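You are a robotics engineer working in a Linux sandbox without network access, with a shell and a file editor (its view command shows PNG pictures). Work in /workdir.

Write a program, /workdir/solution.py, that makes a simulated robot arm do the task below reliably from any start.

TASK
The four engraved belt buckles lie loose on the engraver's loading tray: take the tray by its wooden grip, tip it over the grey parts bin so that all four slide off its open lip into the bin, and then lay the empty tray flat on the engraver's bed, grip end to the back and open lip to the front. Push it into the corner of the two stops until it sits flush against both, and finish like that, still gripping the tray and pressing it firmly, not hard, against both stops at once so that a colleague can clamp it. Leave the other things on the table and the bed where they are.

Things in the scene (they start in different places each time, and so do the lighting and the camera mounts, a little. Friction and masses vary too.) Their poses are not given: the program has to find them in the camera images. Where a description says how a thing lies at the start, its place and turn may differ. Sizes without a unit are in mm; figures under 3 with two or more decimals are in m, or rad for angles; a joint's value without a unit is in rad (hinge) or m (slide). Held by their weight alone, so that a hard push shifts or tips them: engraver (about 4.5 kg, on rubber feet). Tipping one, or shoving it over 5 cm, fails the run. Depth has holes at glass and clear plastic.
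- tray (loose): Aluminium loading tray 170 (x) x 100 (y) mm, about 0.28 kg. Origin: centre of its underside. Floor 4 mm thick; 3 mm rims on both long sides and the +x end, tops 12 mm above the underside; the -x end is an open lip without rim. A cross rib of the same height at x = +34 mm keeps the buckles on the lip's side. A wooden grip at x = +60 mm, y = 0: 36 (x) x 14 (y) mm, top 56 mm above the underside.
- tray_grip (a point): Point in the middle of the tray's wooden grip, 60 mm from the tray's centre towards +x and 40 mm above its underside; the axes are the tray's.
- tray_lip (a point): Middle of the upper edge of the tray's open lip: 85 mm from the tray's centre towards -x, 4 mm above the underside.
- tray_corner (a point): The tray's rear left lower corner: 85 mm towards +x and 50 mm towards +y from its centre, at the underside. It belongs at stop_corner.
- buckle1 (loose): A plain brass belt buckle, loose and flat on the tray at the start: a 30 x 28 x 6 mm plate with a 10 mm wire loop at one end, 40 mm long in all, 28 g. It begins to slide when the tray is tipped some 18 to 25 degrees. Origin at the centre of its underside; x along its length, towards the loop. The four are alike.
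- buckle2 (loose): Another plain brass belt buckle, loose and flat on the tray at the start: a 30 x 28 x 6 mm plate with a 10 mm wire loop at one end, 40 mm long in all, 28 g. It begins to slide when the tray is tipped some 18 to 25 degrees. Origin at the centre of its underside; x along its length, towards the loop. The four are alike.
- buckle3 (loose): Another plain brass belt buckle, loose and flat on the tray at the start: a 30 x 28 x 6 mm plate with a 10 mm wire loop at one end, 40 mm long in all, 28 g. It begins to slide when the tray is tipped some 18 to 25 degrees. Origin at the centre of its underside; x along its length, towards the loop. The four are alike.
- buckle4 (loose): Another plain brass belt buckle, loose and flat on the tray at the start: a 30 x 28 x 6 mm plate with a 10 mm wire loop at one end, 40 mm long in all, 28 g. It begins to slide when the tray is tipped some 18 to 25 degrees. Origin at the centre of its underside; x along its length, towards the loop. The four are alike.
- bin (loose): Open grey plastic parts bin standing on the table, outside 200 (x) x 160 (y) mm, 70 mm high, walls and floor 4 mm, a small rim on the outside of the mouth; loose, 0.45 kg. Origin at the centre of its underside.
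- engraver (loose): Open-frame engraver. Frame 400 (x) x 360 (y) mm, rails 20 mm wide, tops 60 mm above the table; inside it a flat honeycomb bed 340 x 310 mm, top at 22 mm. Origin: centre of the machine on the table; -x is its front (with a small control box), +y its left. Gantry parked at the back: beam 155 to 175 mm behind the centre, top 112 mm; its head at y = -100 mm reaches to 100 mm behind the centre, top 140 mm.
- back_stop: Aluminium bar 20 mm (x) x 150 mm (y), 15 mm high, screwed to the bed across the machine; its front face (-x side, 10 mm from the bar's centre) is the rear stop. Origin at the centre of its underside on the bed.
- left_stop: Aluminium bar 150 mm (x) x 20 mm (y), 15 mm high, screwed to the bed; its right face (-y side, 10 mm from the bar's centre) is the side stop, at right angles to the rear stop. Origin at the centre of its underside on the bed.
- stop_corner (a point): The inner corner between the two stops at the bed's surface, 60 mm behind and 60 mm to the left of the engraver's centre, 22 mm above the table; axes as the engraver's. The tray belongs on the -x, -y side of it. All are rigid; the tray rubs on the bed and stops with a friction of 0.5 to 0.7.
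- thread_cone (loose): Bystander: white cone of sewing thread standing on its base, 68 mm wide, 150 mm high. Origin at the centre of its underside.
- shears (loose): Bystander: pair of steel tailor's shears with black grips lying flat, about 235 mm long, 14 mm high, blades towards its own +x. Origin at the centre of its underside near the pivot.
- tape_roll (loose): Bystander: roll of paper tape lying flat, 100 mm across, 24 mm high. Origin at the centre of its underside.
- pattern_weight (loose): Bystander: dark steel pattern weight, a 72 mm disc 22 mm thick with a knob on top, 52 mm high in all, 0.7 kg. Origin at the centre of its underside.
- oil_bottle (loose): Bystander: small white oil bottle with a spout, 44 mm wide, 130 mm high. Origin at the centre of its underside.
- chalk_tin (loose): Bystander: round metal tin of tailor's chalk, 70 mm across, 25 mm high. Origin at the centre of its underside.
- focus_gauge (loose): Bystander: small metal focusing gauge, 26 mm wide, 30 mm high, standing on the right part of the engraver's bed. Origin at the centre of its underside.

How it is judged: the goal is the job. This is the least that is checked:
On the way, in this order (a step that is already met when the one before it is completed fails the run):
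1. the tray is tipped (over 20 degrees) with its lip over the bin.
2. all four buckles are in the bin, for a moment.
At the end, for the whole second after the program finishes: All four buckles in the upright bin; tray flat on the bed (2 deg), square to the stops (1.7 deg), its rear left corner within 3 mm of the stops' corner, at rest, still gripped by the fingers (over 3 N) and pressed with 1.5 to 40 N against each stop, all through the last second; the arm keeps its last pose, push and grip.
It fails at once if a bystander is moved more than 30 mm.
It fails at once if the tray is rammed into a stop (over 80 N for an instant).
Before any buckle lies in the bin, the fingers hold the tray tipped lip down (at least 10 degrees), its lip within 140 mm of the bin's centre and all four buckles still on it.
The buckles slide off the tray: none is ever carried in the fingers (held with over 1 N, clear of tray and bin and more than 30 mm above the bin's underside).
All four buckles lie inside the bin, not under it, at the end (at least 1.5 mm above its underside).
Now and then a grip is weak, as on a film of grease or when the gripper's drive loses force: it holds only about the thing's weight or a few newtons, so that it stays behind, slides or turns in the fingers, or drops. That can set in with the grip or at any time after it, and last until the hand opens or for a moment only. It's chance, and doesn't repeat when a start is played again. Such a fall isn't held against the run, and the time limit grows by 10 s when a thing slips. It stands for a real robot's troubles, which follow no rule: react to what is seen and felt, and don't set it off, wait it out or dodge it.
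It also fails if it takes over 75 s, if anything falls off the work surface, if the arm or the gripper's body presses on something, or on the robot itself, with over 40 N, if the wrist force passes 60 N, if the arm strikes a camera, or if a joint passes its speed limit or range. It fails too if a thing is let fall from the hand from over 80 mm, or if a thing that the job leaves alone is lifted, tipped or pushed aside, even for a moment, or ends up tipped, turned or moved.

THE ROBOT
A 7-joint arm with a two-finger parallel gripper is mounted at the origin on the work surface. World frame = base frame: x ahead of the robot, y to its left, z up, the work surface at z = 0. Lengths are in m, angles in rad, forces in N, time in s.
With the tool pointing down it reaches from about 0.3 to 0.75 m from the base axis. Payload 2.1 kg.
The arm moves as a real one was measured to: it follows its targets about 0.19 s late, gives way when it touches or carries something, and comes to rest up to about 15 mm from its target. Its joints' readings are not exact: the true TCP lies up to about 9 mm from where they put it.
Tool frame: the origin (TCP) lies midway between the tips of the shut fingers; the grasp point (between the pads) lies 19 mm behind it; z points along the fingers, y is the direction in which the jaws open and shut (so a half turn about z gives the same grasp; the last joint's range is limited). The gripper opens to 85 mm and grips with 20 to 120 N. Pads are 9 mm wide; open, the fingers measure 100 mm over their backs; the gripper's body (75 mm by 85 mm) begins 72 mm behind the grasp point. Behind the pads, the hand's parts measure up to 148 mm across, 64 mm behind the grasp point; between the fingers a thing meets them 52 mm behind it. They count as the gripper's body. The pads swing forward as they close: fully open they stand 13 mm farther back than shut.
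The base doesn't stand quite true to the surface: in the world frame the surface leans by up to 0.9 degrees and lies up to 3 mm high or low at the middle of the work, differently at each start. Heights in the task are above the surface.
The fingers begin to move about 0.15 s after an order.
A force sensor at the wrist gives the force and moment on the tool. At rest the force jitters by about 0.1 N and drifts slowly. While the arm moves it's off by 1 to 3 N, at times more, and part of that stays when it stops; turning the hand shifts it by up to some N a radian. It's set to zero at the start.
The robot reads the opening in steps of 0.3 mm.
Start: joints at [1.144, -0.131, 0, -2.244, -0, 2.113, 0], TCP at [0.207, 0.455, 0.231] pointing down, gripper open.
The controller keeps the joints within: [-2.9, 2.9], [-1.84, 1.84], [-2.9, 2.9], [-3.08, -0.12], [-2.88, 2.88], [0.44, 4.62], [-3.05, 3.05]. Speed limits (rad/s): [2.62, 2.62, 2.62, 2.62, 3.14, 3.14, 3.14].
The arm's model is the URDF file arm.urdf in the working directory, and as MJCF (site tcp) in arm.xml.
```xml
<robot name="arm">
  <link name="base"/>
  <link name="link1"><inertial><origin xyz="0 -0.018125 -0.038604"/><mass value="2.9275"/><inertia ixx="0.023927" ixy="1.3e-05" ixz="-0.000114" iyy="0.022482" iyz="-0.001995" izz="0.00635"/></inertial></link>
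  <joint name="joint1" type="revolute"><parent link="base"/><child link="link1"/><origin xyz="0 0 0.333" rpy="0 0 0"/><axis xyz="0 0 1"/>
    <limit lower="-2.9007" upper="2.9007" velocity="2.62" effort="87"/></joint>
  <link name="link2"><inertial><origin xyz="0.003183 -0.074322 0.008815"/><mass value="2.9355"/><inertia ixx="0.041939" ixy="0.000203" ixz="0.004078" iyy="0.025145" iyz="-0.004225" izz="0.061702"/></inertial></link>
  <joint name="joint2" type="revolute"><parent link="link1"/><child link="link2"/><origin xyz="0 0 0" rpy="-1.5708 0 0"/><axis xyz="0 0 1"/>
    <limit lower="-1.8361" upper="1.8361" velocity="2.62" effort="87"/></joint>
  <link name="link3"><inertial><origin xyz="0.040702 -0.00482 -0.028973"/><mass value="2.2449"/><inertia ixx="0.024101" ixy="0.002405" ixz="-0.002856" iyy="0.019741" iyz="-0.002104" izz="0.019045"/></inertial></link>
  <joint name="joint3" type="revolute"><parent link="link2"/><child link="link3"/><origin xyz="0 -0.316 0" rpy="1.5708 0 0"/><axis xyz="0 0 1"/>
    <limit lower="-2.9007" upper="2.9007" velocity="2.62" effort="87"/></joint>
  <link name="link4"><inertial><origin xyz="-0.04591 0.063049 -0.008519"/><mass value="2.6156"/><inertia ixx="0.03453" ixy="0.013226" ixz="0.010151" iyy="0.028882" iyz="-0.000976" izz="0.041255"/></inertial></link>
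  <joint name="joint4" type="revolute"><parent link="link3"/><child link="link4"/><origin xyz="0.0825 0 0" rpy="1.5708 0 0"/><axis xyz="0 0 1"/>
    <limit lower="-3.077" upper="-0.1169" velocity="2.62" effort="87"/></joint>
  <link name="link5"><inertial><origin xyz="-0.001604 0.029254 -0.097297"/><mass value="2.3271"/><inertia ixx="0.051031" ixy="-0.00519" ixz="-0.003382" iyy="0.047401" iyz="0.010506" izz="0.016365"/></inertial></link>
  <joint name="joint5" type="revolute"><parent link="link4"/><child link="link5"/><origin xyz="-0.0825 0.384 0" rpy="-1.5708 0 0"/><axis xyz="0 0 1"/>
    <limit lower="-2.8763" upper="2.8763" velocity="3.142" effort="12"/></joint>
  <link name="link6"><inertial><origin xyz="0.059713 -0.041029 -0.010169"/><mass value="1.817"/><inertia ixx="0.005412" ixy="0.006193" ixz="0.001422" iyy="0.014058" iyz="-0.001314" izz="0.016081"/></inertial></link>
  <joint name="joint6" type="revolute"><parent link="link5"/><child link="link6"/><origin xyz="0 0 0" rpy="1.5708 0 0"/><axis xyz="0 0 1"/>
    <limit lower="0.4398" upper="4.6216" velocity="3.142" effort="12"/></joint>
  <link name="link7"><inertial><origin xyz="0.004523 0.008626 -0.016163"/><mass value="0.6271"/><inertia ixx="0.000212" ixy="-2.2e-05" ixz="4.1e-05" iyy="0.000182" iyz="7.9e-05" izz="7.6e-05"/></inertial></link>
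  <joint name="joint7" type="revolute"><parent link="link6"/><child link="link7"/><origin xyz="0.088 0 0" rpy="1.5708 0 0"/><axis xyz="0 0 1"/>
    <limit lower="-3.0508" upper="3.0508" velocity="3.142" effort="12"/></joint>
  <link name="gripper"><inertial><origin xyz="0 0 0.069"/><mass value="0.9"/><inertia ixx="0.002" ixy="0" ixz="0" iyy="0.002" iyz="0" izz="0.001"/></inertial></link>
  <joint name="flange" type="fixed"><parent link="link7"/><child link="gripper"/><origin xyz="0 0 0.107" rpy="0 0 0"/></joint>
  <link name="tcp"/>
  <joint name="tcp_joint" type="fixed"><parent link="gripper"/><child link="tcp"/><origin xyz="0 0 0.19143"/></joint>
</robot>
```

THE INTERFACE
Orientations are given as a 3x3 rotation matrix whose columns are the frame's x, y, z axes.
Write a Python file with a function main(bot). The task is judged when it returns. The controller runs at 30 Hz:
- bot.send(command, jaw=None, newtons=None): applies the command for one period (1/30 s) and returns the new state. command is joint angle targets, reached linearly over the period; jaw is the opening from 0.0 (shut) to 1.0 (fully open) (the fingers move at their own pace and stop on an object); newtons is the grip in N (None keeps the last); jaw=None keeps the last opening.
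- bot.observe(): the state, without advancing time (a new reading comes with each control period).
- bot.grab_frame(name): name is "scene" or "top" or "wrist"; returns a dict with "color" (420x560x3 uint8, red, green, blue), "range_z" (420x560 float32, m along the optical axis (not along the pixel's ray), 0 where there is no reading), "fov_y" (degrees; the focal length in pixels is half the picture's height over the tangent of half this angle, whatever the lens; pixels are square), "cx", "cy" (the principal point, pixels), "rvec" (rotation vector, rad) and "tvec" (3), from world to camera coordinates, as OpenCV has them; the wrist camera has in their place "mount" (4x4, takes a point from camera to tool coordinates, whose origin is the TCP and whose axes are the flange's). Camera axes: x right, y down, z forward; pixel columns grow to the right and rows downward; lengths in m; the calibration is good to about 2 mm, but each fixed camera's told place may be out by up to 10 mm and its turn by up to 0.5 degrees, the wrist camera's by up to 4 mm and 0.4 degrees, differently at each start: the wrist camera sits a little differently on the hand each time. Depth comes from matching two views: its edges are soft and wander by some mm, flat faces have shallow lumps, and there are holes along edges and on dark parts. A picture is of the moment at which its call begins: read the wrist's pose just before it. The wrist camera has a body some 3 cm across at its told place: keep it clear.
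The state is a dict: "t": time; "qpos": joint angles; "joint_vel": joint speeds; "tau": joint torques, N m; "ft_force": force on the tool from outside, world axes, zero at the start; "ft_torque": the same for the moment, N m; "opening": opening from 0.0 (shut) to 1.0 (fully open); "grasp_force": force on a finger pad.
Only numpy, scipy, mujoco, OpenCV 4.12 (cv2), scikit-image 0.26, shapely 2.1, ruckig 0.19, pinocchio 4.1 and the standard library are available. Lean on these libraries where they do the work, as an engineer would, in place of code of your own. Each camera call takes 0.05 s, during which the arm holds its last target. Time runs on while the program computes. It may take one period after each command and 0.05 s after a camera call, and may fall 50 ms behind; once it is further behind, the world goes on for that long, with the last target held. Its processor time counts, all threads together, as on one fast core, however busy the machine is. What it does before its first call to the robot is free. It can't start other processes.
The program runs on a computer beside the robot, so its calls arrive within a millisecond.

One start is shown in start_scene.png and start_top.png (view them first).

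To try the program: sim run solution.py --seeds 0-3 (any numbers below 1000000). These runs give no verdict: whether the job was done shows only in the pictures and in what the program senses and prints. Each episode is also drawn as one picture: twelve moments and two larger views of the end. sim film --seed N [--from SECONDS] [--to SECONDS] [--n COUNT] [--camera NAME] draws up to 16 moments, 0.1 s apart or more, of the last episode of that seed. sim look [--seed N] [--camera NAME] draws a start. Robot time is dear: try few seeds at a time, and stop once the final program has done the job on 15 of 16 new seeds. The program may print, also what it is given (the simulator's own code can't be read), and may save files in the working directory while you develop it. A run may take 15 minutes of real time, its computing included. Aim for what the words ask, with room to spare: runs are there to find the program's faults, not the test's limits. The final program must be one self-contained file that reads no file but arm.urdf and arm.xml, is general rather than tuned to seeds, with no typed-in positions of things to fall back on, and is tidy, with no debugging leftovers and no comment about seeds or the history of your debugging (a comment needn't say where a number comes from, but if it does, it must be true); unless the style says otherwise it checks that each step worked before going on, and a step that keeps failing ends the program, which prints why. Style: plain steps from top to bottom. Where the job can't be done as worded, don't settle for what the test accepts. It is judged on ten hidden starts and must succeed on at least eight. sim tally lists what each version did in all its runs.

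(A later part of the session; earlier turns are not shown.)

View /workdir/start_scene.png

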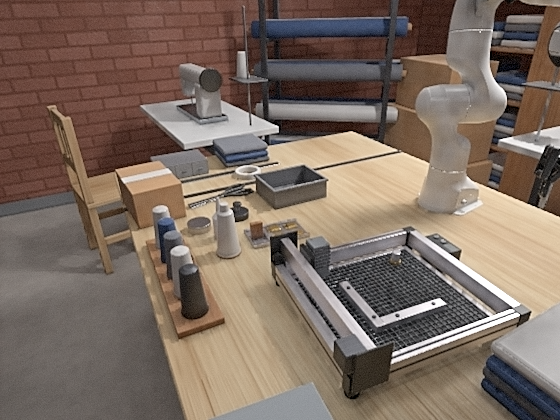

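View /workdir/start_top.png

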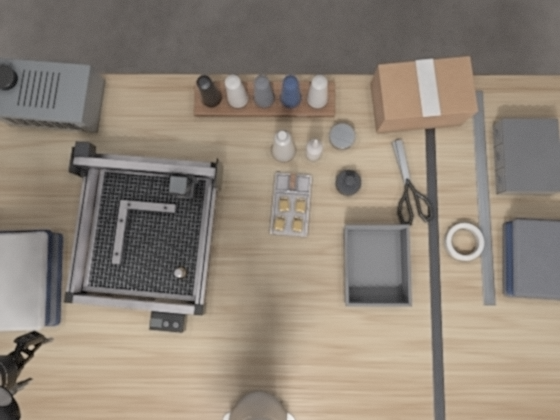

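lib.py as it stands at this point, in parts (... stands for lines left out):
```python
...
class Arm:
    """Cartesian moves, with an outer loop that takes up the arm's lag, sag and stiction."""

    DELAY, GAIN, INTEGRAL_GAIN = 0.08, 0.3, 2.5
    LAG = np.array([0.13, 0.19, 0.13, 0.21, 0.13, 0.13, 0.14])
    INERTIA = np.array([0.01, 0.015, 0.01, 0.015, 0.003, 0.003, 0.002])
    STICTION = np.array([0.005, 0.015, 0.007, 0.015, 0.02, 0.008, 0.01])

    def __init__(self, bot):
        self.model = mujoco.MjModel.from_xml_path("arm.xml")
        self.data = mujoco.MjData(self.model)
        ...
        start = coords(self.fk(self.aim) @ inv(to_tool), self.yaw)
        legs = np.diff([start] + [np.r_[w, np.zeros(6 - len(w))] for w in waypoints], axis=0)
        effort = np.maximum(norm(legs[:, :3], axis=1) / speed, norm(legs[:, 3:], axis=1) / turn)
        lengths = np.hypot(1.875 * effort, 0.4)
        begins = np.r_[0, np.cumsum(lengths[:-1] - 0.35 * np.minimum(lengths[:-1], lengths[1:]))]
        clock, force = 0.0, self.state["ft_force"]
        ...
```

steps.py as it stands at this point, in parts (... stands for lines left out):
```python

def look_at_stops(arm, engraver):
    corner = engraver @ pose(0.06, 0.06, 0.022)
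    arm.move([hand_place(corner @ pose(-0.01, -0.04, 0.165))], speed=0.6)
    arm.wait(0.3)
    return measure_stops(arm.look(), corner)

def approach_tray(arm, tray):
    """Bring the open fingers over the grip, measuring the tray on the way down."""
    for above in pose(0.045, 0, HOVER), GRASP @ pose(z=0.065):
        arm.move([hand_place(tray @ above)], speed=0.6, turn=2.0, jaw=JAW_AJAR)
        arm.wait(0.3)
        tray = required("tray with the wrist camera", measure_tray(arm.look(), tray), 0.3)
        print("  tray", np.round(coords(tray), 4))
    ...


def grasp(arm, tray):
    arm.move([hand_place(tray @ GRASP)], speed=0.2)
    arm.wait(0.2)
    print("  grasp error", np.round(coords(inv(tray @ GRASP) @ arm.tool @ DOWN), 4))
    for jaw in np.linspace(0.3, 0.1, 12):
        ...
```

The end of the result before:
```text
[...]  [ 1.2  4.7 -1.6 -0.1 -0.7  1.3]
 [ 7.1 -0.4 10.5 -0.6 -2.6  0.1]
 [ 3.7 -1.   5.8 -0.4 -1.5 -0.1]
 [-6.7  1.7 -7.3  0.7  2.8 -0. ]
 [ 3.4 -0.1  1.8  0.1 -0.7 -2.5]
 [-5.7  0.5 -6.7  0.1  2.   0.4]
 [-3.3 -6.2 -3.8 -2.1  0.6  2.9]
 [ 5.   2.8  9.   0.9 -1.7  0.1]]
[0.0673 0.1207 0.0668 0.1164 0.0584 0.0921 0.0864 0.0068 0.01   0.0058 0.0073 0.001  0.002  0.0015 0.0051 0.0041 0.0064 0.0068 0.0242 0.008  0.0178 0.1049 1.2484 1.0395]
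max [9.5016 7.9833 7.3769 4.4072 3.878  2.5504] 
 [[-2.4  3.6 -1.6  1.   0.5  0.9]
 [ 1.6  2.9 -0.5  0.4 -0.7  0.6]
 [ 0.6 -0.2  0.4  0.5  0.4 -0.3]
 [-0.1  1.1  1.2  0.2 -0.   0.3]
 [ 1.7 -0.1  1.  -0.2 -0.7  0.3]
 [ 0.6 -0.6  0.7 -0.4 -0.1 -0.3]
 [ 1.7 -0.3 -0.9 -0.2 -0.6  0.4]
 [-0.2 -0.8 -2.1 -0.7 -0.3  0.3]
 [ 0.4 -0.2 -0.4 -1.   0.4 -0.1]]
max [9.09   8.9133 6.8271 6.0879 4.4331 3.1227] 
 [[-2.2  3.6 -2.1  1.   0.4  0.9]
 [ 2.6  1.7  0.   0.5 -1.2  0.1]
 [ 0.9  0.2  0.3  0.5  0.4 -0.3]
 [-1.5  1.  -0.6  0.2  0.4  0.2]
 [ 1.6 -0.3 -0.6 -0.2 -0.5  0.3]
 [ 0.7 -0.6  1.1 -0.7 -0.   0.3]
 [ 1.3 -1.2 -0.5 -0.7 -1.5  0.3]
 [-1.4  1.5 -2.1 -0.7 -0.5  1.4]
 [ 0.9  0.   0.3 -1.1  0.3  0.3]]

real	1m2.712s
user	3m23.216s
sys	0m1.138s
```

```bash
cd /workdir; python - <<'E'
s=open('lib.py').read()
a=s.index("    DELAY, GAIN, INTEGRAL_GAIN");b=s.index("    def __init__(self, bot)")
s=s[:a]+"""    DELAY, GAIN, INTEGRAL_GAIN = 0.105, 1.1, 1.3
    LAG = np.array([0.067, 0.12, 0.067, 0.116, 0.06, 0.09, 0.086])
    INERTIA = np.array([0.007, 0.01, 0.006, 0.007, 0.001, 0.002, 0.0015])
    STICTION = np.array([0.005, 0.005, 0.006, 0.007, 0.022, 0.008, 0.016])

"""+s[b:]
s=s.replace("maxlen=6","maxlen=8").replace("np.hypot(1.875 * effort, 0.4)","np.hypot(1.875 * effort, 0.5)")
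open('lib.py','w').write(s)
s=open('steps.py').read()
s=s.replace("""    for above in pose(0.045, 0, HOVER), GRASP @ pose(z=0.065):
        arm.move([hand_place(tray @ above)], speed=0.6, turn=2.0, jaw=JAW_AJAR)
        arm.wait(0.3)""","""    for above, speed in (pose(0.045, 0, HOVER), 0.5), (GRASP @ pose(z=0.07), 0.25):
        arm.move([hand_place(tray @ above)], speed=speed, turn=2.0, jaw=JAW_AJAR)
        arm.wait(0.35)""").replace("0.165))], speed=0.6)","0.165))], speed=0.5)").replace("GRASP)], speed=0.2)\n    arm.wait(0.2)","GRASP)], speed=0.12)\n    arm.wait(0.3)")
open('steps.py','w').write(s)
E
cat lib.py steps.py harness.py > dev.py; sim run dev.py --seeds 0
```

```text
seed 0: stopped at 32.93 s: the program stopped with an error, or used up its computing time (32.93 s, 0.85 s of it while the program computed)
  peaks (forces smoothed over 0.04 s; joint_speed as a share of its limit): {'wrist_N': 20.51, 'joint_speed': 0.72}
  printed:
      tray [ 0.5433 -0.1064  0.0074 -1.3203 -0.0119  0.0083]
      tray [ 0.5416 -0.1037  0.0064 -1.3203 -0.0117  0.0082]
      grasp error [0.0003 0.0013 0.0016 0.0006 0.002  0.002 ]
      opening 0.1270023419203747 98.00944695614362 [-1.78253896 -2.71087185  3.46154614]
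      in hand [ 0.0589 -0.0018  0.0201 -0.0265 -0.0008  0.0006] 0.51
      route [[ 0.543 -0.103  0.031 -1.291]
     [ 0.377 -0.07   0.032  0.617]
     [ 0.353 -0.105  0.032  1.377]]
      in hand [ 0.0591 -0.0024  0.0202 -0.0265  0.006   0.0036] 0.51
      buckle share 0.0
      in hand [ 0.0586 -0.0019  0.0204 -0.0015  0.0315  0.0062] 0.51
      in hand [ 0.0589 -0.0019  0.0204 -0.0265  0.0266  0.0061] 0.51
        20.92 [-0.1  0.6  0.7] [ 0.04  0.07 -0.02] [20.6  3.7 -7.8] [ 1.95  0.44 -0.16]
        21.0 [-1.5  2.6 -0.3] [ 0.31  0.26 -0.04] [11.8 14.8 -7.6] [ 0.76  0.37 -0.28]
        21.03 [-1.8  2.4  0.1] [ 0.36  0.29 -0.04] [ 8.5 19.  -7.5] [ 0.33  0.35 -0.31]
        21.07 [-3.2  3.1 -0.3] [ 0.39  0.31 -0.05] [ 5.7 22.7 -7.5] [-0.01  0.34 -0.34]
        21.1 [ 3.4  3.  -2.2] [ 0.47 -1.99 -0.25] [ 3.7 25.5 -7.4] [-0.24  0.34 -0.35]
        21.13 [ 3.7  0.9 -0.8] [-0.11 -1.73 -0.22] [ 3.7 27.1 -6.9] [-0.29  0.46 -0.42]
        21.17 [ 0.9  1.7 -0.5] [ 0.18 -0.69 -0.18] [ 4.1 27.6 -6.4] [-0.29  0.51 -0.45]
        21.2 [ 0.4  1.8 -0.4] [ 0.39 -0.49 -0.12] [ 4.4 27.4 -6.3] [-0.27  0.52 -0.45]
        21.28 [ 0.1  1.4 -0.3] [ 0.31 -0.39 -0.11] [ 4.4 27.3 -6.3] [-0.26  0.53 -0.45]
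        21.32 [ 0.2  1.5 -0.1] [ 0.28 -0.42 -0.1 ] [ 4.4 27.3 -6.3] [-0.26  0.53 -0.45]
        21.35 [ 0.1  1.7 -0.3] [ 0.31 -0.39 -0.12] [ 4.4 27.3 -6.3] [-0.26  0.53 -0.45]
        21.38 [ 0.1  1.4 -0.3] [ 0.25 -0.37 -0.1 ] [ 4.4 27.4 -6.3] [-0.26  0.53 -0.45]
        21.42 [ 0.3  1.6 -0.9] [ 0.3  -0.43 -0.13] [ 4.4 27.4 -6.3] [-0.26  0.52 -0.45]
        21.45 [ 0.3  1.6 -1. ] [ 0.25 -0.49 -0.13] [ 4.4 27.4 -6.2] [-0.26  0.51 -0.44]
        21.48 [ 0.5  1.5 -1.1] [ 0.23 -0.52 -0.12] [ 4.4 27.3 -6.1] [-0.26  0.49 -0.43]
        21.57 [ 0.4  1.  -0.9] [ 0.2  -0.5  -0.14] [ 4.4 27.3 -5.7] [-0.27  0.41 -0.38]
        21.6 [ 0.2  1.2 -1. ] [ 0.18 -0.48 -0.13] [ 4.4 27.4 -5.4] [-0.27  0.37 -0.35]
        21.63 [ 0.2  1.3 -0.8] [ 0.19 -0.47 -0.13] [ 4.4 27.4 -5.2] [-0.27  0.34 -0.33]
        21.67 [ 0.3  1.1 -0.7] [ 0.2  -0.47 -0.12] [ 4.5 27.4 -4.9] [-0.27  0.3  -0.3 ]
        21.7 [ 0.5  1.5 -0.9] [ 0.17 -0.47 -0.13] [ 4.5 27.4 -4.7] [-0.27  0.26 -0.28]
        21.73 [ 0.2  1.2 -0.9] [ 0.2  -0.45 -0.12] [ 4.5 27.4 -4.5] [-0.27  0.22 -0.25]
        21.77 [ 0.   0.9 -1.1] [ 0.19 -0.42 -0.11] [ 4.5 27.5 -4.2] [-0.28  0.18 -0.22]
        21.85 [-0.5  1.3 -1.2] [ 0.19 -0.4  -0.1 ] [ 4.5 27.5 -3.5] [-0.28  0.07 -0.16]
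        21.88 [-0.1  1.4 -1. ] [ 0.21 -0.33 -0.12] [ 4.5 27.5 -3.3] [-0.28  0.04 -0.13]
        21.92 [-0.2  1.3 -1.2] [ 0.21 -0.34 -0.1 ] [ 4.6 27.6 -3. ] [-0.28  0.   -0.11]
        21.95 [-0.2  1.3 -0.9] [ 0.21 -0.35 -0.1 ] [ 4.6 27.6 -2.8] [-0.28 -0.02 -0.1 ]
        21.98 [ 0.   1.5 -0.9] [ 0.22 -0.34 -0.1 ] [ 4.6 27.6 -2.5] [-0.28 -0.05 -0.08]
        22.02 [-0.5  1.5 -1. ] [ 0.26 -0.26 -0.1 ] [ 4.6 27.6 -2.3] [-0.27 -0.07 -0.07]
        22.05 [-0.2  2.3 -3.1] [ 0.39 -0.44 -0.13] [ 4.5 27.5 -2.1] [-0.26 -0.1  -0.05]
        22.13 [ 0.3  1.9 -3. ] [ 0.27 -0.57 -0.11] [ 4.5 27.6 -2.1] [-0.23 -0.11 -0.04]
        22.17 [ 0.3  1.9 -2.9] [ 0.29 -0.57 -0.1 ] [ 4.5 27.6 -2.1] [-0.22 -0.11 -0.04]
        22.2 [ 0.2  1.9 -2.9] [ 0.26 -0.56 -0.09] [ 4.5 27.6 -2.1] [-0.21 -0.11 -0.04]
        22.23 [ 0.5  1.9 -3.2] [ 0.26 -0.58 -0.09] [ 4.5 27.6 -2.1] [-0.2  -0.11 -0.04]
        22.27 [ 0.4  1.8 -3.4] [ 0.23 -0.62 -0.08] [ 4.5 27.6 -2.1] [-0.19 -0.11 -0.04]
        22.3 [ 0.5  1.6 -3.5] [ 0.21 -0.66 -0.09] [ 4.6 27.6 -2. ] [-0.17 -0.11 -0.04]
        22.33 [ 0.5  1.6 -3.8] [ 0.18 -0.66 -0.1 ] [ 4.5 27.6 -2. ] [-0.16 -0.12 -0.03]
        22.42 [ 0.8  1.6 -4.2] [ 0.16 -0.72 -0.09] [ 4.5 27.6 -2. ] [-0.11 -0.12 -0.03]
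        22.45 [ 0.7  1.5 -4.2] [ 0.15 -0.71 -0.09] [ 4.6 27.6 -2. ] [-0.09 -0.13 -0.03]
        22.48 [ 0.7  1.7 -4.2] [ 0.15 -0.73 -0.07] [ 4.6 27.6 -2. ] [-0.07 -0.13 -0.02]
        22.52 [ 0.7  1.4 -4.3] [ 0.18 -0.71 -0.07] [ 4.6 27.6 -2. ] [-0.07 -0.13 -0.02]
        22.55 [ 0.7  1.6 -4. ] [ 0.17 -0.7  -0.08] [ 4.6 27.6 -2. ] [-0.06 -0.13 -0.02]
        22.58 [ 0.6  1.5 -4.1] [ 0.17 -0.71 -0.07] [ 4.6 27.6 -2. ] [-0.06 -0.13 -0.02]
        22.62 [ 0.6  1.6 -4.2] [ 0.17 -0.7  -0.09] [ 4.5 27.6 -2. ] [-0.06 -0.13 -0.02]
        22.7 [ 0.5  1.8 -4.1] [ 0.25 -0.65 -0.08] [ 4.6 27.5 -2. ] [-0.06 -0.13 -0.02]
        22.73 [ 0.6  1.6 -4.2] [ 0.23 -0.67 -0.08] [ 4.6 27.5 -2. ] [-0.06 -0.13 -0.02]
        22.77 [ 0.4  1.9 -4.2] [ 0.26 -0.65 -0.08] [ 4.6 27.5 -2. ] [-0.06 -0.13 -0.02]
        22.8 [ 0.3  2.  -4.1] [ 0.31 -0.6  -0.1 ] [ 4.6 27.5 -2. ] [-0.06 -0.13 -0.02]
        22.83 [ 0.1  2.1 -4.3] [ 0.35 -0.57 -0.07] [ 4.6 27.5 -2. ] [-0.06 -0.13 -0.02]
        22.87 [-0.2  2.2 -4.2] [ 0.39 -0.55 -0.08] [ 4.6 27.5 -2. ] [-0.06 -0.13 -0.02]
        22.9 [-0.1  2.5 -4.2] [ 0.44 -0.51 -0.1 ] [ 4.6 27.5 -2. ] [-0.06 -0.13 -0.02]
        22.98 [-0.3  2.8 -4.2] [ 0.52 -0.45 -0.1 ] [ 4.6 27.5 -2. ] [-0.05 -0.13 -0.02]
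        23.02 [-0.3  2.8 -4.4] [ 0.53 -0.45 -0.11] [ 4.6 27.5 -2. ] [-0.06 -0.13 -0.02]
        23.05 [-0.3  2.9 -4.4] [ 0.54 -0.43 -0.11] [ 4.6 27.5 -2. ] [-0.05 -0.13 -0.02]
        23.08 [-0.4  2.9 -4.2] [ 0.59 -0.41 -0.1 ] [ 4.6 27.5 -2. ] [-0.05 -0.13 -0.02]
        23.12 [-0.6  3.1 -4.3] [ 0.63 -0.4  -0.11] [ 4.6 27.4 -2. ] [-0.05 -0.13 -0.02]
        23.15 [-0.6  3.1 -4.2] [ 0.64 -0.36 -0.1 ] [ 4.6 27.4 -2. ] [-0.05 -0.13 -0.02]
        23.18 [-0.6  3.2 -4.1] [ 0.65 -0.33 -0.14] [ 4.7 27.4 -2. ] [-0.05 -0.13 -0.02]
        23.27 [-1.5  2.5 -2.5] [ 0.49 -0.11 -0.11] [ 4.7 27.2 -2.1] [-0.04 -0.14 -0.  ]
        23.3 [-1.6  2.3 -2.9] [ 0.47 -0.09 -0.1 ] [ 4.7 27.  -2.1] [-0.02 -0.16  0.02]
        23.33 [-1.8  2.1 -2.7] [ 0.49 -0.08 -0.09] [ 4.7 26.7 -2.1] [-0.01 -0.18  0.04]
        23.37 [-2.   2.  -2.8] [ 0.48 -0.06 -0.09] [ 4.7 26.5 -2.2] [ 0.01 -0.19  0.06]
        23.4 [-1.9  2.2 -2.8] [ 0.51 -0.06 -0.08] [ 4.7 26.2 -2.2] [ 0.03 -0.2   0.07]
        23.43 [-1.8  2.2 -3. ] [ 0.54 -0.11 -0.09] [ 4.7 25.9 -2.2] [ 0.05 -0.21  0.09]
        23.47 [-1.6  2.7 -2.8] [ 0.56 -0.14 -0.1 ] [ 4.7 25.5 -2.2] [ 0.07 -0.21  0.1 ]
        23.55 [-1.1  2.8 -3.8] [ 0.77 -0.4  -0.14] [ 4.5 24.5 -2.3] [ 0.12 -0.23  0.14]
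        23.58 [-1.1  3.  -4.1] [ 0.88 -0.43 -0.11] [ 4.5 24.2 -2.3] [ 0.14 -0.24  0.15]
        23.62 [-0.7  3.3 -4.1] [ 0.86 -0.46 -0.1 ] [ 4.5 23.9 -2.3] [ 0.16 -0.25  0.15]
        23.65 [-0.4  3.6 -4. ] [ 0.9  -0.51 -0.11] [ 4.5 23.6 -2.3] [ 0.18 -0.25  0.16]
        23.68 [ 0.2  3.7 -4.5] [ 0.92 -0.6  -0.11] [ 4.5 23.4 -2.3] [ 0.2  -0.26  0.16]
        23.72 [ 0.1  3.6 -4.7] [ 0.94 -0.63 -0.1 ] [ 4.5 23.2 -2.3] [ 0.22 -0.27  0.17]
        23.75 [ 0.2  3.7 -4.6] [ 0.99 -0.69 -0.1 ] [ 4.5 22.9 -2.3] [ 0.24 -0.27  0.17]
        23.83 [-0.2  3.8 -4.7] [ 1.02 -0.74 -0.08] [ 4.6 22.1 -2.4] [ 0.29 -0.3   0.19]
        23.87 [ 0.2  3.7 -4.7] [ 1.02 -0.74 -0.07] [ 4.6 21.7 -2.4] [ 0.32 -0.31  0.2 ]
        23.9 [ 0.   3.7 -4.6] [ 1.06 -0.78 -0.06] [ 4.6 21.4 -2.4] [ 0.35 -0.31  0.2 ]
        23.93 [ 0.1  4.  -4.6] [ 1.07 -0.82 -0.06] [ 4.6 21.1 -2.4] [ 0.37 -0.32  0.21]
        23.97 [ 0.3  4.  -4.8] [ 1.11 -0.86 -0.05] [ 4.6 20.8 -2.4] [ 0.39 -0.33  0.22]
        24.0 [ 0.7  4.1 -4.9] [ 1.14 -0.89 -0.05] [ 4.6 20.5 -2.4] [ 0.42 -0.34  0.22]
        24.03 [ 0.7  4.  -4.5] [ 1.11 -0.86 -0.04] [ 4.6 20.2 -2.4] [ 0.44 -0.34  0.23]
        24.12 [ 0.3  3.7 -4.5] [ 1.05 -0.85 -0.04] [ 4.7 19.3 -2.4] [ 0.5  -0.33  0.22]
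        24.15 [ 0.5  3.8 -4.8] [ 1.03 -0.88 -0.02] [ 4.8 19.  -2.4] [ 0.53 -0.32  0.22]
        24.18 [ 0.6  3.9 -4.7] [ 1.04 -0.86 -0.02] [ 4.8 18.6 -2.4] [ 0.56 -0.31  0.21]
        24.22 [ 0.3  3.8 -4.8] [ 1.01 -0.84 -0.01] [ 4.9 18.3 -2.4] [ 0.58 -0.31  0.21]
        24.25 [ 0.2  3.8 -4.6] [ 0.98 -0.82 -0.01] [ 4.9 18.  -2.4] [ 0.61 -0.29  0.2 ]
        24.28 [ 0.2  3.7 -4.6] [ 0.97 -0.84 -0.02] [ 4.9 17.7 -2.4] [ 0.63 -0.28  0.19]
        24.32 [ 0.6  3.9 -4.5] [ 0.95 -0.81 -0.02] [ 5.  17.3 -2.4] [ 0.66 -0.26  0.18]
        24.4 [ 0.7  3.8 -4.2] [ 0.91 -0.81  0.02] [ 5.1 16.4 -2.4] [ 0.74 -0.23  0.16]
        24.43 [ 0.7  4.  -4.6] [ 0.89 -0.83 -0.  ] [ 5.1 15.9 -2.3] [ 0.76 -0.21  0.16]
        24.47 [ 0.9  4.  -4.5] [ 0.89 -0.82  0.03] [ 5.2 15.5 -2.3] [ 0.78 -0.2   0.15]
        24.5 [ 0.8  4.  -4.2] [ 0.86 -0.81  0.01] [ 5.2 15.2 -2.3] [ 0.79 -0.2   0.15]
        24.53 [ 0.8  4.  -4.4] [ 0.85 -0.8   0.01] [ 5.1 14.8 -2.3] [ 0.78 -0.19  0.14]
        24.57 [ 0.5  3.5 -4.4] [ 0.83 -0.77  0.  ] [ 5.1 14.4 -2.3] [ 0.77 -0.19  0.14]
        24.6 [ 0.6  3.5 -4.4] [ 0.82 -0.76  0.  ] [ 5.1 14.  -2.3] [ 0.75 -0.18  0.14]
        24.68 [ 0.8  3.2 -4.1] [ 0.79 -0.71  0.  ] [ 5.  12.9 -2.3] [ 0.7  -0.18  0.14]
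        24.72 [ 1.   3.6 -4. ] [ 0.8  -0.74 -0.01] [ 5.  12.4 -2.3] [ 0.67 -0.18  0.13]
        24.75 [ 0.9  3.6 -3.9] [ 0.79 -0.72 -0.  ] [ 4.9 12.  -2.3] [ 0.66 -0.17  0.13]
        24.78 [ 0.9  3.5 -4. ] [ 0.78 -0.7  -0.  ] [ 4.9 11.6 -2.3] [ 0.64 -0.17  0.13]
        24.82 [ 0.8  3.5 -3.7] [ 0.77 -0.68  0.01] [ 4.9 11.2 -2.3] [ 0.61 -0.17  0.13]
        24.85 [ 0.3  3.4 -3.7] [ 0.77 -0.67 -0.  ] [ 4.8 10.8 -2.3] [ 0.59 -0.16  0.13]
        24.88 [ 0.3  3.2 -4. ] [ 0.79 -0.67 -0.02] [ 4.8 10.4 -2.3] [ 0.56 -0.16  0.13]
        24.97 [ 0.6  3.3 -3.9] [ 0.79 -0.64 -0.04] [ 4.7  9.4 -2.3] [ 0.5  -0.15  0.12]
        25.0 [ 0.6  3.6 -3.9] [ 0.77 -0.65 -0.04] [ 4.7  9.  -2.3] [ 0.49 -0.14  0.12]
        25.03 [ 0.1  3.4 -3.5] [ 0.78 -0.63 -0.03] [ 4.7  8.6 -2.3] [ 0.48 -0.14  0.11]
        25.07 [ 0.1  3.3 -3.8] [ 0.75 -0.62 -0.03] [ 4.7  8.2 -2.3] [ 0.47 -0.14  0.11]
        25.1 [ 0.4  3.4 -3.7] [ 0.77 -0.61 -0.05] [ 4.7  7.8 -2.3] [ 0.45 -0.13  0.11]
        25.13 [ 0.3  3.5 -3.9] [ 0.78 -0.6  -0.05] [ 4.7  7.4 -2.3] [ 0.44 -0.13  0.11]
        25.17 [ 0.2  3.6 -3.8] [ 0.74 -0.6  -0.04] [ 4.7  7.  -2.3] [ 0.43 -0.12  0.1 ]
        25.25 [-0.1  3.9 -3.9] [ 0.73 -0.6  -0.07] [ 4.6  6.  -2.3] [ 0.39 -0.11  0.1 ]
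        25.28 [ 0.2  3.6 -4.1] [ 0.73 -0.61 -0.06] [ 4.6  5.5 -2.3] [ 0.38 -0.11  0.09]
        25.32 [ 0.4  3.6 -4. ] [ 0.74 -0.59 -0.08] [ 4.6  5.1 -2.3] [ 0.38 -0.1   0.09]
        25.35 [ 0.8  3.5 -4. ] [ 0.73 -0.6  -0.08] [ 4.6  4.7 -2.3] [ 0.37 -0.1   0.09]
        25.38 [ 0.6  3.4 -3.7] [ 0.72 -0.58 -0.1 ] [ 4.6  4.3 -2.3] [ 0.36 -0.1   0.09]
        25.42 [ 0.3  3.1 -3.8] [ 0.69 -0.59 -0.07] [ 4.6  4.  -2.3] [ 0.35 -0.09  0.09]
        25.45 [ 0.3  3.4 -3.8] [ 0.73 -0.56 -0.07] [ 4.6  3.6 -2.3] [ 0.34 -0.09  0.08]
        25.53 [ 0.2  3.6 -3.8] [ 0.72 -0.57 -0.09] [ 4.6  2.6 -2.3] [ 0.31 -0.08  0.08]
        25.57 [ 0.1  3.5 -3.7] [ 0.72 -0.57 -0.1 ] [ 4.5  2.2 -2.3] [ 0.3  -0.08  0.08]
        25.6 [ 0.   3.7 -3.8] [ 0.7  -0.54 -0.08] [ 4.5  1.8 -2.2] [ 0.3  -0.07  0.08]
        25.63 [ 0.3  3.6 -4. ] [ 0.72 -0.57 -0.1 ] [ 4.5  1.4 -2.3] [ 0.29 -0.07  0.08]
        25.67 [ 0.4  3.4 -4.1] [ 0.7  -0.54 -0.08] [ 4.5  1.1 -2.3] [ 0.28 -0.07  0.08]
        25.7 [ 0.5  3.6 -4.2] [ 0.73 -0.55 -0.1 ] [ 4.5  0.7 -2.3] [ 0.27 -0.07  0.07]
        25.73 [ 0.7  3.3 -4.3] [ 0.69 -0.56 -0.12] [ 4.5  0.3 -2.2] [ 0.26 -0.06  0.07]
        25.82 [ 0.4  3.5 -3.9] [ 0.68 -0.54 -0.11] [ 4.5 -0.7 -2.2] [ 0.24 -0.05  0.07]
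        25.85 [ 0.1  3.5 -4.1] [ 0.7  -0.54 -0.12] [ 4.5 -1.1 -2.2] [ 0.23 -0.05  0.07]
        25.88 [-0.6  5.1 -3.7] [ 1.2  -0.26 -0.15] [ 4.5 -1.2 -2.2] [ 0.22 -0.03  0.05]
        25.92 [-0.5  5.5 -4.4] [ 1.29 -0.31 -0.15] [ 4.5 -1.2 -2.2] [ 0.2  -0.    0.03]
        25.95 [-0.2  5.2 -4.4] [ 1.13 -0.41 -0.16] [ 4.5 -1.2 -2.2] [0.19 0.02 0.01]
        25.98 [-0.2  5.4 -4.3] [ 1.23 -0.35 -0.16] [ 4.5 -1.2 -2.2] [ 0.18  0.04 -0.  ]
        26.02 [-0.   5.6 -4.4] [ 1.23 -0.37 -0.16] [ 4.5 -1.2 -2.2] [ 0.17  0.06 -0.01]
        26.1 [ 0.1  5.7 -4.6] [ 1.26 -0.4  -0.17] [ 4.5 -1.2 -2.1] [ 0.14  0.1  -0.05]
        26.13 [ 0.2  5.7 -4.3] [ 1.27 -0.42 -0.18] [ 4.5 -1.2 -2.1] [ 0.14  0.12 -0.06]
        26.17 [ 0.3  5.7 -4.4] [ 1.27 -0.43 -0.18] [ 4.5 -1.2 -2.1] [ 0.13  0.13 -0.07]
        26.2 [ 0.4  5.9 -4.3] [ 1.29 -0.4  -0.19] [ 4.5 -1.2 -2.1] [ 0.12  0.14 -0.07]
        26.23 [ 0.3  5.9 -4.4] [ 1.3  -0.44 -0.18] [ 4.5 -1.2 -2.1] [ 0.12  0.15 -0.08]
        26.27 [ 0.3  5.9 -4.4] [ 1.3  -0.45 -0.21] [ 4.5 -1.2 -2.1] [ 0.11  0.16 -0.08]
        26.3 [ 0.3  5.8 -4.3] [ 1.31 -0.45 -0.21] [ 4.5 -1.2 -2.1] [ 0.1   0.16 -0.09]
        26.38 [ 0.4  6.3 -4.3] [ 1.38 -0.42 -0.21] [ 4.5 -1.2 -2.1] [ 0.08  0.17 -0.09]
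        26.42 [ 0.3  6.1 -4.4] [ 1.39 -0.42 -0.21] [ 4.5 -1.2 -2.1] [ 0.08  0.17 -0.09]
        26.45 [ 0.3  6.2 -4.3] [ 1.38 -0.44 -0.21] [ 4.5 -1.2 -2.1] [ 0.07  0.17 -0.09]
        26.48 [ 0.3  6.2 -4.4] [ 1.42 -0.41 -0.21] [ 4.5 -1.2 -2.1] [ 0.07  0.17 -0.09]
        26.52 [ 0.5  6.2 -4.3] [ 1.43 -0.45 -0.21] [ 4.5 -1.2 -2.1] [ 0.06  0.17 -0.09]
        26.55 [ 0.4  6.5 -4.2] [ 1.45 -0.46 -0.23] [ 4.5 -1.2 -2.1] [ 0.06  0.17 -0.1 ]
        26.58 [ 0.7  6.5 -4.4] [ 1.47 -0.49 -0.2 ] [ 4.5 -1.2 -2.1] [ 0.06  0.18 -0.1 ]
        26.67 [ 0.9  6.7 -4.5] [ 1.56 -0.56 -0.22] [ 4.5 -1.2 -2.1] [ 0.07  0.22 -0.13]
        26.7 [ 1.   6.7 -4.5] [ 1.58 -0.59 -0.2 ] [ 4.5 -1.2 -2.1] [ 0.07  0.24 -0.14]
        26.73 [ 1.1  7.  -4.5] [ 1.59 -0.59 -0.19] [ 4.5 -1.2 -2.1] [ 0.07  0.25 -0.15]
        26.77 [ 1.3  7.  -4.5] [ 1.55 -0.67 -0.21] [ 4.5 -1.2 -2.1] [ 0.07  0.27 -0.17]
        26.8 [ 1.7  6.9 -4.6] [ 1.55 -0.74 -0.21] [ 4.4 -1.2 -2.1] [ 0.07  0.29 -0.18]
        26.83 [ 2.   6.8 -4.7] [ 1.53 -0.8  -0.21] [ 4.4 -1.2 -2. ] [ 0.06  0.31 -0.19]
        26.87 [ 2.3  6.8 -4.6] [ 1.52 -0.86 -0.21] [ 4.4 -1.2 -2. ] [ 0.06  0.33 -0.21]
        26.95 [ 2.7  6.7 -4.7] [ 1.46 -1.04 -0.2 ] [ 4.4 -1.1 -2. ] [ 0.06  0.37 -0.24]
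        26.98 [ 2.8  6.8 -4.7] [ 1.47 -1.04 -0.21] [ 4.4 -1.1 -2. ] [ 0.06  0.39 -0.26]
        27.02 [ 2.7  6.8 -4.9] [ 1.46 -1.09 -0.21] [ 4.3 -1.1 -2. ] [ 0.06  0.41 -0.27]
        27.05 [ 3.2  6.6 -4.9] [ 1.43 -1.16 -0.2 ] [ 4.3 -1.1 -2. ] [ 0.06  0.42 -0.28]
        27.08 [ 3.2  6.6 -4.8] [ 1.42 -1.22 -0.21] [ 4.3 -1.1 -2. ] [ 0.06  0.43 -0.29]
        27.12 [ 3.4  6.3 -4.7] [ 1.41 -1.3  -0.2 ] [ 4.3 -1.1 -2. ] [ 0.06  0.44 -0.3 ]
        27.15 [ 3.6  6.4 -4.9] [ 1.38 -1.36 -0.2 ] [ 4.3 -1.1 -2. ] [ 0.06  0.45 -0.31]
        27.23 [ 4.3  6.2 -4.8] [ 1.34 -1.52 -0.2 ] [ 4.2 -1.1 -2. ] [ 0.05  0.48 -0.33]
        27.27 [ 4.2  6.2 -5. ] [ 1.35 -1.53 -0.2 ] [ 4.2 -1.1 -2. ] [ 0.05  0.49 -0.33]
        27.3 [ 4.3  6.3 -4.9] [ 1.37 -1.57 -0.21] [ 4.2 -1.1 -2. ] [ 0.05  0.5  -0.34]
        27.33 [ 4.6  6.1 -4.9] [ 1.32 -1.64 -0.2 ] [ 4.2 -1.  -2. ] [ 0.05  0.51 -0.35]
        27.37 [ 4.8  6.2 -4.9] [ 1.31 -1.68 -0.2 ] [ 4.1 -1.  -2. ] [ 0.05  0.51 -0.35]
        27.4 [ 5.   6.2 -5.2] [ 1.32 -1.76 -0.2 ] [ 4.1 -1.  -2. ] [ 0.05  0.52 -0.36]
        27.43 [ 5.2  6.1 -5.1] [ 1.3  -1.83 -0.19] [ 4.1 -1.  -2. ] [ 0.05  0.53 -0.36]
        27.52 [ 5.8  5.7 -5.2] [ 1.21 -2.05 -0.2 ] [ 4. -1. -2.] [ 0.04  0.54 -0.37]
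        27.55 [ 6.   5.8 -5.1] [ 1.22 -2.06 -0.19] [ 4. -1. -2.] [ 0.04  0.55 -0.38]
        27.58 [ 6.   5.9 -5.3] [ 1.22 -2.08 -0.2 ] [ 4. -1. -2.] [ 0.04  0.56 -0.38]
        27.62 [ 6.4  5.7 -5.1] [ 1.2  -2.16 -0.21] [ 4.  -1.  -2.1] [ 0.04  0.56 -0.38]
        27.65 [ 6.6  5.7 -5.2] [ 1.16 -2.23 -0.21] [ 3.9 -1.  -2.1] [ 0.03  0.56 -0.39]
        27.68 [ 6.9  5.6 -5. ] [ 1.16 -2.33 -0.2 ] [ 3.9 -1.  -2.1] [ 0.03  0.57 -0.39]
        27.72 [ 7.1  5.5 -5. ] [ 1.12 -2.41 -0.19] [ 3.9 -1.  -2.1] [ 0.03  0.57 -0.39]
        27.8 [ 7.6  5.4 -5.2] [ 1.09 -2.57 -0.19] [ 3.8 -0.9 -2.1] [ 0.02  0.59 -0.4 ]
        27.83 [ 7.8  5.4 -5.2] [ 1.09 -2.58 -0.2 ] [ 3.8 -0.9 -2.1] [ 0.02  0.59 -0.4 ]
        27.87 [ 7.9  5.6 -5.3] [ 1.11 -2.62 -0.21] [ 3.8 -0.9 -2.1] [ 0.02  0.6  -0.4 ]
        27.9 [ 8.   5.5 -5.2] [ 1.11 -2.67 -0.21] [ 3.8 -0.9 -2.1] [ 0.01  0.6  -0.4 ]
        27.93 [ 8.3  5.5 -5.3] [ 1.1  -2.73 -0.23] [ 3.7 -0.9 -2.1] [ 0.   0.6 -0.4]
        27.97 [ 8.4  5.4 -5.2] [ 1.11 -2.78 -0.23] [ 3.7 -0.9 -2.1] [-0.    0.61 -0.4 ]
        28.0 [ 8.5  5.2 -5.3] [ 1.1  -2.84 -0.22] [ 3.7 -0.9 -2.1] [-0.01  0.61 -0.39]
        28.08 [ 8.6  5.1 -5.1] [ 1.07 -2.92 -0.22] [ 3.6 -0.9 -2.2] [-0.03  0.61 -0.38]
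        28.12 [ 9.   5.1 -5.2] [ 1.09 -2.93 -0.22] [ 3.6 -0.9 -2.2] [-0.04  0.62 -0.38]
        28.15 [ 8.8  5.1 -5. ] [ 1.05 -2.97 -0.22] [ 3.6 -0.9 -2.2] [-0.05  0.62 -0.38]
        28.18 [ 9.   5.  -5.1] [ 1.06 -2.98 -0.22] [ 3.6 -0.9 -2.2] [-0.05  0.62 -0.37]
        28.22 [ 9.2  4.9 -5.3] [ 1.06 -3.01 -0.24] [ 3.6 -0.9 -2.2] [-0.05  0.62 -0.37]
        28.25 [ 9.2  5.  -4.9] [ 1.04 -3.06 -0.22] [ 3.6 -0.9 -2.2] [-0.06  0.62 -0.37]
        28.28 [ 9.5  4.9 -5.1] [ 1.05 -3.09 -0.23] [ 3.5 -0.9 -2.2] [-0.07  0.62 -0.36]
        28.37 [ 9.7  4.8 -5. ] [ 1.01 -3.14 -0.23] [ 3.5 -0.9 -2.2] [-0.08  0.62 -0.36]
        28.4 [ 9.6  4.8 -4.9] [ 1.01 -3.15 -0.23] [ 3.5 -0.9 -2.2] [-0.08  0.63 -0.36]
        28.43 [ 9.7  4.7 -4.9] [ 1.02 -3.15 -0.25] [ 3.5 -0.9 -2.2] [-0.08  0.63 -0.35]
        28.47 [ 9.6  4.7 -4.9] [ 1.   -3.19 -0.24] [ 3.5 -0.9 -2.2] [-0.09  0.63 -0.35]
        28.5 [ 9.7  4.8 -4.7] [ 1.   -3.21 -0.24] [ 3.5 -0.9 -2.2] [-0.09  0.63 -0.35]
       Traceback (most recent call last):
      File "/workdir/dev.py", line 660, in main
        _pk.dump((b.log, b.fr), open(f"data/run_{tag}.pkl", "wb"))
        ~~~~~~~~^^^^^^^^^^^^^^^^^^^^^^^^^^^^^^^^^^^^^^^^^^^^^^^^^^
    OSError: [Errno 27] File too large
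     28.53 [ 9.7  4.6 -4.8] [ 0.99 -3.2  -0.22] [ 3.5 -0.9 -2.2] [-0.09  0.63 -0.35]
        28.57 [ 9.8  4.7 -4.7] [ 0.98 -3.25 -0.24] [ 3.4 -0.9 -2.2] [-0.09  0.62 -0.35]
        28.65 [ 9.9  4.7 -4.6] [ 0.96 -3.29 -0.23] [ 3.4 -0.9 -2.2] [-0.09  0.63 -0.35]
        28.68 [10.   4.5 -4.6] [ 0.97 -3.29 -0.24] [ 3.4 -0.9 -2.3] [-0.09  0.63 -0.35]
        28.72 [10.   4.5 -4.7] [ 0.96 -3.3  -0.21] [ 3.4 -0.9 -2.3] [-0.09  0.62 -0.35]
        28.75 [10.2  4.5 -4.5] [ 0.95 -3.31 -0.23] [ 3.4 -0.9 -2.3] [-0.09  0.63 -0.35]
        28.78 [10.1  4.5 -4.6] [ 0.95 -3.32 -0.24] [ 3.4 -0.9 -2.3] [-0.09  0.62 -0.35]
        28.82 [10.1  4.5 -4.4] [ 0.93 -3.36 -0.23] [ 3.4 -0.9 -2.3] [-0.1   0.62 -0.35]
        28.85 [10.1  4.4 -4.5] [ 0.94 -3.36 -0.24] [ 3.4 -0.9 -2.3] [-0.1   0.62 -0.35]
        28.93 [10.3  4.3 -4.3] [ 0.91 -3.4  -0.23] [ 3.4 -0.9 -2.3] [-0.1   0.62 -0.35]
        28.97 [10.2  4.3 -4.4] [ 0.92 -3.4  -0.24] [ 3.4 -0.9 -2.3] [-0.1   0.62 -0.35]
        29.0 [10.2  4.3 -4.4] [ 0.92 -3.41 -0.24] [ 3.4 -0.9 -2.3] [-0.1   0.62 -0.35]
        29.03 [10.4  4.4 -4.4] [ 0.91 -3.42 -0.25] [ 3.4 -0.9 -2.3] [-0.1   0.62 -0.35]
        29.07 [10.5  4.5 -4.4] [ 0.91 -3.43 -0.23] [ 3.4 -0.9 -2.3] [-0.1   0.62 -0.35]
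        29.1 [10.5  4.3 -4.4] [ 0.91 -3.44 -0.23] [ 3.3 -0.8 -2.3] [-0.1   0.62 -0.35]
        29.13 [10.7  4.3 -4.4] [ 0.87 -3.46 -0.24] [ 3.3 -0.8 -2.3] [-0.1   0.62 -0.35]
        29.22 [10.5  4.3 -4. ] [ 0.91 -3.49 -0.24] [ 3.3 -0.9 -2.3] [-0.1   0.62 -0.34]
        29.25 [10.8  4.1 -4.3] [ 0.9  -3.49 -0.24] [ 3.3 -0.8 -2.3] [-0.1   0.62 -0.35]
        29.28 [10.6  4.3 -4.1] [ 0.9  -3.48 -0.24] [ 3.3 -0.8 -2.3] [-0.1   0.62 -0.34]
        29.32 [10.6  4.2 -4.3] [ 0.88 -3.5  -0.23] [ 3.3 -0.8 -2.3] [-0.1   0.62 -0.34]
        29.35 [10.6  4.1 -4.4] [ 0.89 -3.49 -0.23] [ 3.3 -0.8 -2.3] [-0.1   0.62 -0.34]
        29.38 [10.6  4.3 -4.1] [ 0.89 -3.5  -0.24] [ 3.3 -0.9 -2.3] [-0.1   0.62 -0.34]
        29.42 [10.6  4.2 -4.2] [ 0.89 -3.51 -0.23] [ 3.3 -0.8 -2.3] [-0.1   0.62 -0.34]
        29.5 [10.9  4.1 -4.4] [ 0.92 -3.58 -0.24] [ 3.3 -0.9 -2.3] [-0.1   0.62 -0.34]
        29.53 [11.   4.2 -4.3] [ 0.9  -3.59 -0.22] [ 3.3 -0.9 -2.3] [-0.1   0.62 -0.34]
        29.57 [11.1  4.4 -4.4] [ 0.92 -3.61 -0.24] [ 3.3 -0.9 -2.3] [-0.1   0.62 -0.34]
        29.6 [11.1  4.5 -4.5] [ 0.95 -3.67 -0.24] [ 3.3 -0.9 -2.3] [-0.1   0.61 -0.34]
        29.63 [11.4  4.6 -4.5] [ 0.99 -3.71 -0.24] [ 3.3 -0.9 -2.3] [-0.1   0.61 -0.34]
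        29.67 [11.5  4.6 -4.6] [ 1.02 -3.74 -0.25] [ 3.3 -0.9 -2.3] [-0.1   0.61 -0.34]
        29.7 [11.6  4.8 -4.7] [ 1.06 -3.77 -0.24] [ 3.2 -0.9 -2.3] [-0.1   0.61 -0.34]
        29.78 [12.   4.9 -5. ] [ 1.11 -3.92 -0.23] [ 3.2 -0.9 -2.4] [-0.1   0.6  -0.33]
        29.82 [12.   4.8 -5.1] [ 1.14 -3.91 -0.25] [ 3.2 -0.9 -2.4] [-0.1   0.6  -0.33]
        29.85 [12.   4.9 -5. ] [ 1.12 -3.94 -0.24] [ 3.2 -0.9 -2.4] [-0.1   0.6  -0.33]
        29.88 [12.2  5.2 -5.1] [ 1.16 -3.98 -0.23] [ 3.2 -0.9 -2.4] [-0.1   0.6  -0.33]
        29.92 [12.3  5.4 -5.2] [ 1.24 -3.99 -0.23] [ 3.2 -0.9 -2.4] [-0.1   0.6  -0.33]
        29.95 [12.3  5.7 -5.2] [ 1.31 -4.   -0.25] [ 3.2 -0.9 -2.4] [-0.1   0.6  -0.33]
        29.98 [12.1  5.9 -5.4] [ 1.4  -4.02 -0.24] [ 3.2 -1.  -2.4] [-0.1   0.6  -0.33]
        30.07 [12.4  6.7 -5.5] [ 1.54 -4.07 -0.24] [ 3.2 -1.  -2.4] [-0.1   0.59 -0.32]
        30.1 [12.4  6.6 -5.6] [ 1.55 -4.07 -0.24] [ 3.2 -1.  -2.4] [-0.1   0.59 -0.32]
        30.13 [12.5  6.9 -5.5] [ 1.61 -4.06 -0.25] [ 3.2 -1.  -2.4] [-0.1   0.59 -0.32]
        30.17 [12.4  7.1 -5.6] [ 1.67 -4.07 -0.25] [ 3.2 -1.  -2.4] [-0.1   0.59 -0.32]
        30.2 [12.5  7.3 -5.7] [ 1.72 -4.07 -0.27] [ 3.2 -1.1 -2.4] [-0.1   0.59 -0.32]
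        30.23 [12.6  7.6 -5.8] [ 1.82 -4.1  -0.26] [ 3.2 -1.1 -2.4] [-0.09  0.59 -0.32]
        30.27 [12.6  7.7 -6. ] [ 1.87 -4.13 -0.25] [ 3.2 -1.1 -2.4] [-0.09  0.59 -0.31]
        30.35 [12.7  8.2 -6. ] [ 2.   -4.16 -0.27] [ 3.2 -1.1 -2.4] [-0.09  0.58 -0.31]
        30.38 [12.8  8.3 -5.9] [ 2.01 -4.18 -0.27] [ 3.2 -1.1 -2.4] [-0.09  0.58 -0.31]
        30.42 [12.7  8.4 -6.1] [ 2.04 -4.16 -0.28] [ 3.2 -1.1 -2.4] [-0.09  0.58 -0.31]
        30.45 [12.9  8.7 -6.2] [ 2.12 -4.19 -0.27] [ 3.2 -1.1 -2.4] [-0.09  0.58 -0.31]
        30.48 [12.9  8.8 -6.3] [ 2.15 -4.22 -0.28] [ 3.2 -1.2 -2.4] [-0.09  0.58 -0.31]
        30.52 [12.9  9.1 -6.3] [ 2.23 -4.24 -0.28] [ 3.2 -1.2 -2.4] [-0.09  0.58 -0.31]
        30.55 [13.   9.4 -6.3] [ 2.27 -4.25 -0.29] [ 3.2 -1.2 -2.4] [-0.09  0.58 -0.3 ]
        30.63 [13.3  9.8 -6.6] [ 2.4  -4.31 -0.28] [ 3.2 -1.2 -2.5] [-0.09  0.57 -0.3 ]
        30.67 [13.2  9.7 -6.6] [ 2.39 -4.29 -0.26] [ 3.2 -1.2 -2.5] [-0.09  0.57 -0.3 ]
        30.7 [13.3  9.7 -6.6] [ 2.43 -4.31 -0.29] [ 3.1 -1.2 -2.5] [-0.09  0.57 -0.3 ]
        30.73 [13.3 10.  -6.7] [ 2.48 -4.34 -0.31] [ 3.1 -1.2 -2.5] [-0.09  0.57 -0.3 ]
        30.77 [13.5 10.2 -6.7] [ 2.53 -4.36 -0.29] [ 3.1 -1.3 -2.5] [-0.09  0.57 -0.3 ]
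        30.8 [13.5 10.3 -6.6] [ 2.57 -4.39 -0.3 ] [ 3.1 -1.3 -2.5] [-0.09  0.57 -0.3 ]
        30.83 [13.5 10.4 -6.8] [ 2.61 -4.4  -0.29] [ 3.1 -1.3 -2.5] [-0.09  0.57 -0.3 ]
        30.92 [13.7 10.8 -7. ] [ 2.72 -4.46 -0.32] [ 3.1 -1.3 -2.5] [-0.08  0.56 -0.29]
        30.95 [13.8 10.8 -7.1] [ 2.73 -4.47 -0.31] [ 3.1 -1.3 -2.5] [-0.08  0.56 -0.29]
        30.98 [13.7 11.  -7.1] [ 2.75 -4.48 -0.31] [ 3.1 -1.3 -2.5] [-0.08  0.56 -0.29]
        31.02 [13.9 11.  -7.1] [ 2.81 -4.49 -0.31] [ 3.1 -1.3 -2.5] [-0.08  0.56 -0.29]
        31.05 [14.  11.1 -7.1] [ 2.84 -4.52 -0.32] [ 3.1 -1.3 -2.5] [-0.08  0.56 -0.29]
        31.08 [14.  11.4 -7.3] [ 2.89 -4.54 -0.31] [ 3.1 -1.3 -2.5] [-0.08  0.56 -0.29]
        31.12 [14.2 11.7 -7.7] [ 2.95 -4.61 -0.33] [ 3.1 -1.3 -2.5] [-0.08  0.56 -0.29]
        31.2 [14.5 12.  -8.9] [ 3.11 -4.72 -0.32] [ 3.1 -1.4 -2.5] [-0.08  0.55 -0.28]
        31.23 [14.4 11.9 -8.9] [ 3.1  -4.74 -0.34] [ 3.1 -1.4 -2.5] [-0.08  0.55 -0.28]
        31.27 [14.5 12.2 -8.9] [ 3.13 -4.75 -0.33] [ 3.1 -1.4 -2.5] [-0.08  0.55 -0.28]
        31.3 [14.7 12.2 -9.3] [ 3.15 -4.78 -0.34] [ 3.1 -1.4 -2.5] [-0.08  0.55 -0.28]
        31.33 [14.5 12.2 -9.1] [ 3.17 -4.75 -0.35] [ 3.1 -1.4 -2.5] [-0.08  0.54 -0.27]
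        31.37 [14.4 12.2 -8.8] [ 3.19 -4.7  -0.37] [ 3.1 -1.4 -2.5] [-0.08  0.53 -0.26]
        31.4 [14.3 12.2 -8.7] [ 3.21 -4.66 -0.36] [ 3.1 -1.4 -2.6] [-0.08  0.5  -0.25]
        31.48 [13.8 11.8 -8.3] [ 3.17 -4.58 -0.36] [ 3.  -1.5 -2.7] [-0.08  0.42 -0.19]
        31.52 [13.6 11.8 -8.1] [ 3.17 -4.57 -0.34] [ 3.  -1.5 -2.7] [-0.08  0.38 -0.16]
        31.55 [13.3 11.7 -8. ] [ 3.19 -4.56 -0.34] [ 3.  -1.5 -2.7] [-0.08  0.35 -0.14]
        31.58 [13.4 11.6 -7.7] [ 3.18 -4.53 -0.36] [ 3.  -1.5 -2.8] [-0.08  0.32 -0.12]
        31.62 [13.2 11.6 -7.6] [ 3.18 -4.53 -0.34] [ 3.  -1.5 -2.8] [-0.08  0.29 -0.1 ]
        31.65 [12.9 11.6 -7.4] [ 3.18 -4.48 -0.34] [ 3.  -1.5 -2.9] [-0.08  0.27 -0.08]
        31.68 [12.9 11.4 -7.2] [ 3.19 -4.47 -0.34] [ 3.  -1.6 -2.9] [-0.08  0.24 -0.06]
        31.77 [12.5 11.3 -6.8] [ 3.24 -4.4  -0.32] [ 3.  -1.6 -2.9] [-0.08  0.18 -0.02]
        31.8 [12.5 11.5 -6.9] [ 3.21 -4.37 -0.33] [ 3.  -1.6 -2.9] [-0.08  0.16 -0.  ]
        31.83 [12.5 11.3 -6.8] [ 3.23 -4.38 -0.34] [ 3.  -1.6 -3. ] [-0.08  0.14  0.01]
        31.87 [12.4 11.4 -6.5] [ 3.25 -4.33 -0.33] [ 3.  -1.6 -3. ] [-0.08  0.13  0.02]
        31.9 [12.5 11.5 -6.4] [ 3.27 -4.33 -0.33] [ 3.  -1.6 -3. ] [-0.08  0.11  0.03]
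        31.93 [12.4 11.5 -6.3] [ 3.24 -4.3  -0.34] [ 3.  -1.6 -3. ] [-0.08  0.1   0.04]
        31.97 [12.3 11.6 -6.4] [ 3.29 -4.3  -0.32] [ 3.  -1.6 -3. ] [-0.08  0.09  0.05]
        32.05 [12.2 11.5 -6.2] [ 3.29 -4.27 -0.35] [ 3.  -1.7 -3. ] [-0.07  0.07  0.06]
        32.08 [12.1 11.5 -6.1] [ 3.29 -4.26 -0.33] [ 3.  -1.7 -3. ] [-0.07  0.07  0.06]
        32.12 [12.2 11.4 -6.1] [ 3.31 -4.25 -0.34] [ 3.  -1.7 -3. ] [-0.07  0.07  0.06]
        32.15 [12.  11.6 -6.1] [ 3.31 -4.23 -0.33] [ 3.  -1.7 -3. ] [-0.07  0.06  0.07]
        32.18 [12.  11.6 -6.1] [ 3.28 -4.23 -0.33] [ 3.  -1.7 -3. ] [-0.07  0.06  0.07]
      in hand [ 0.0586 -0.001   0.0204 -0.0264  0.0154  0.0102] 0.42
    tag 88199
seed 0 drawn, picture: /workdir/pics/film_14_0.png
1 run
```

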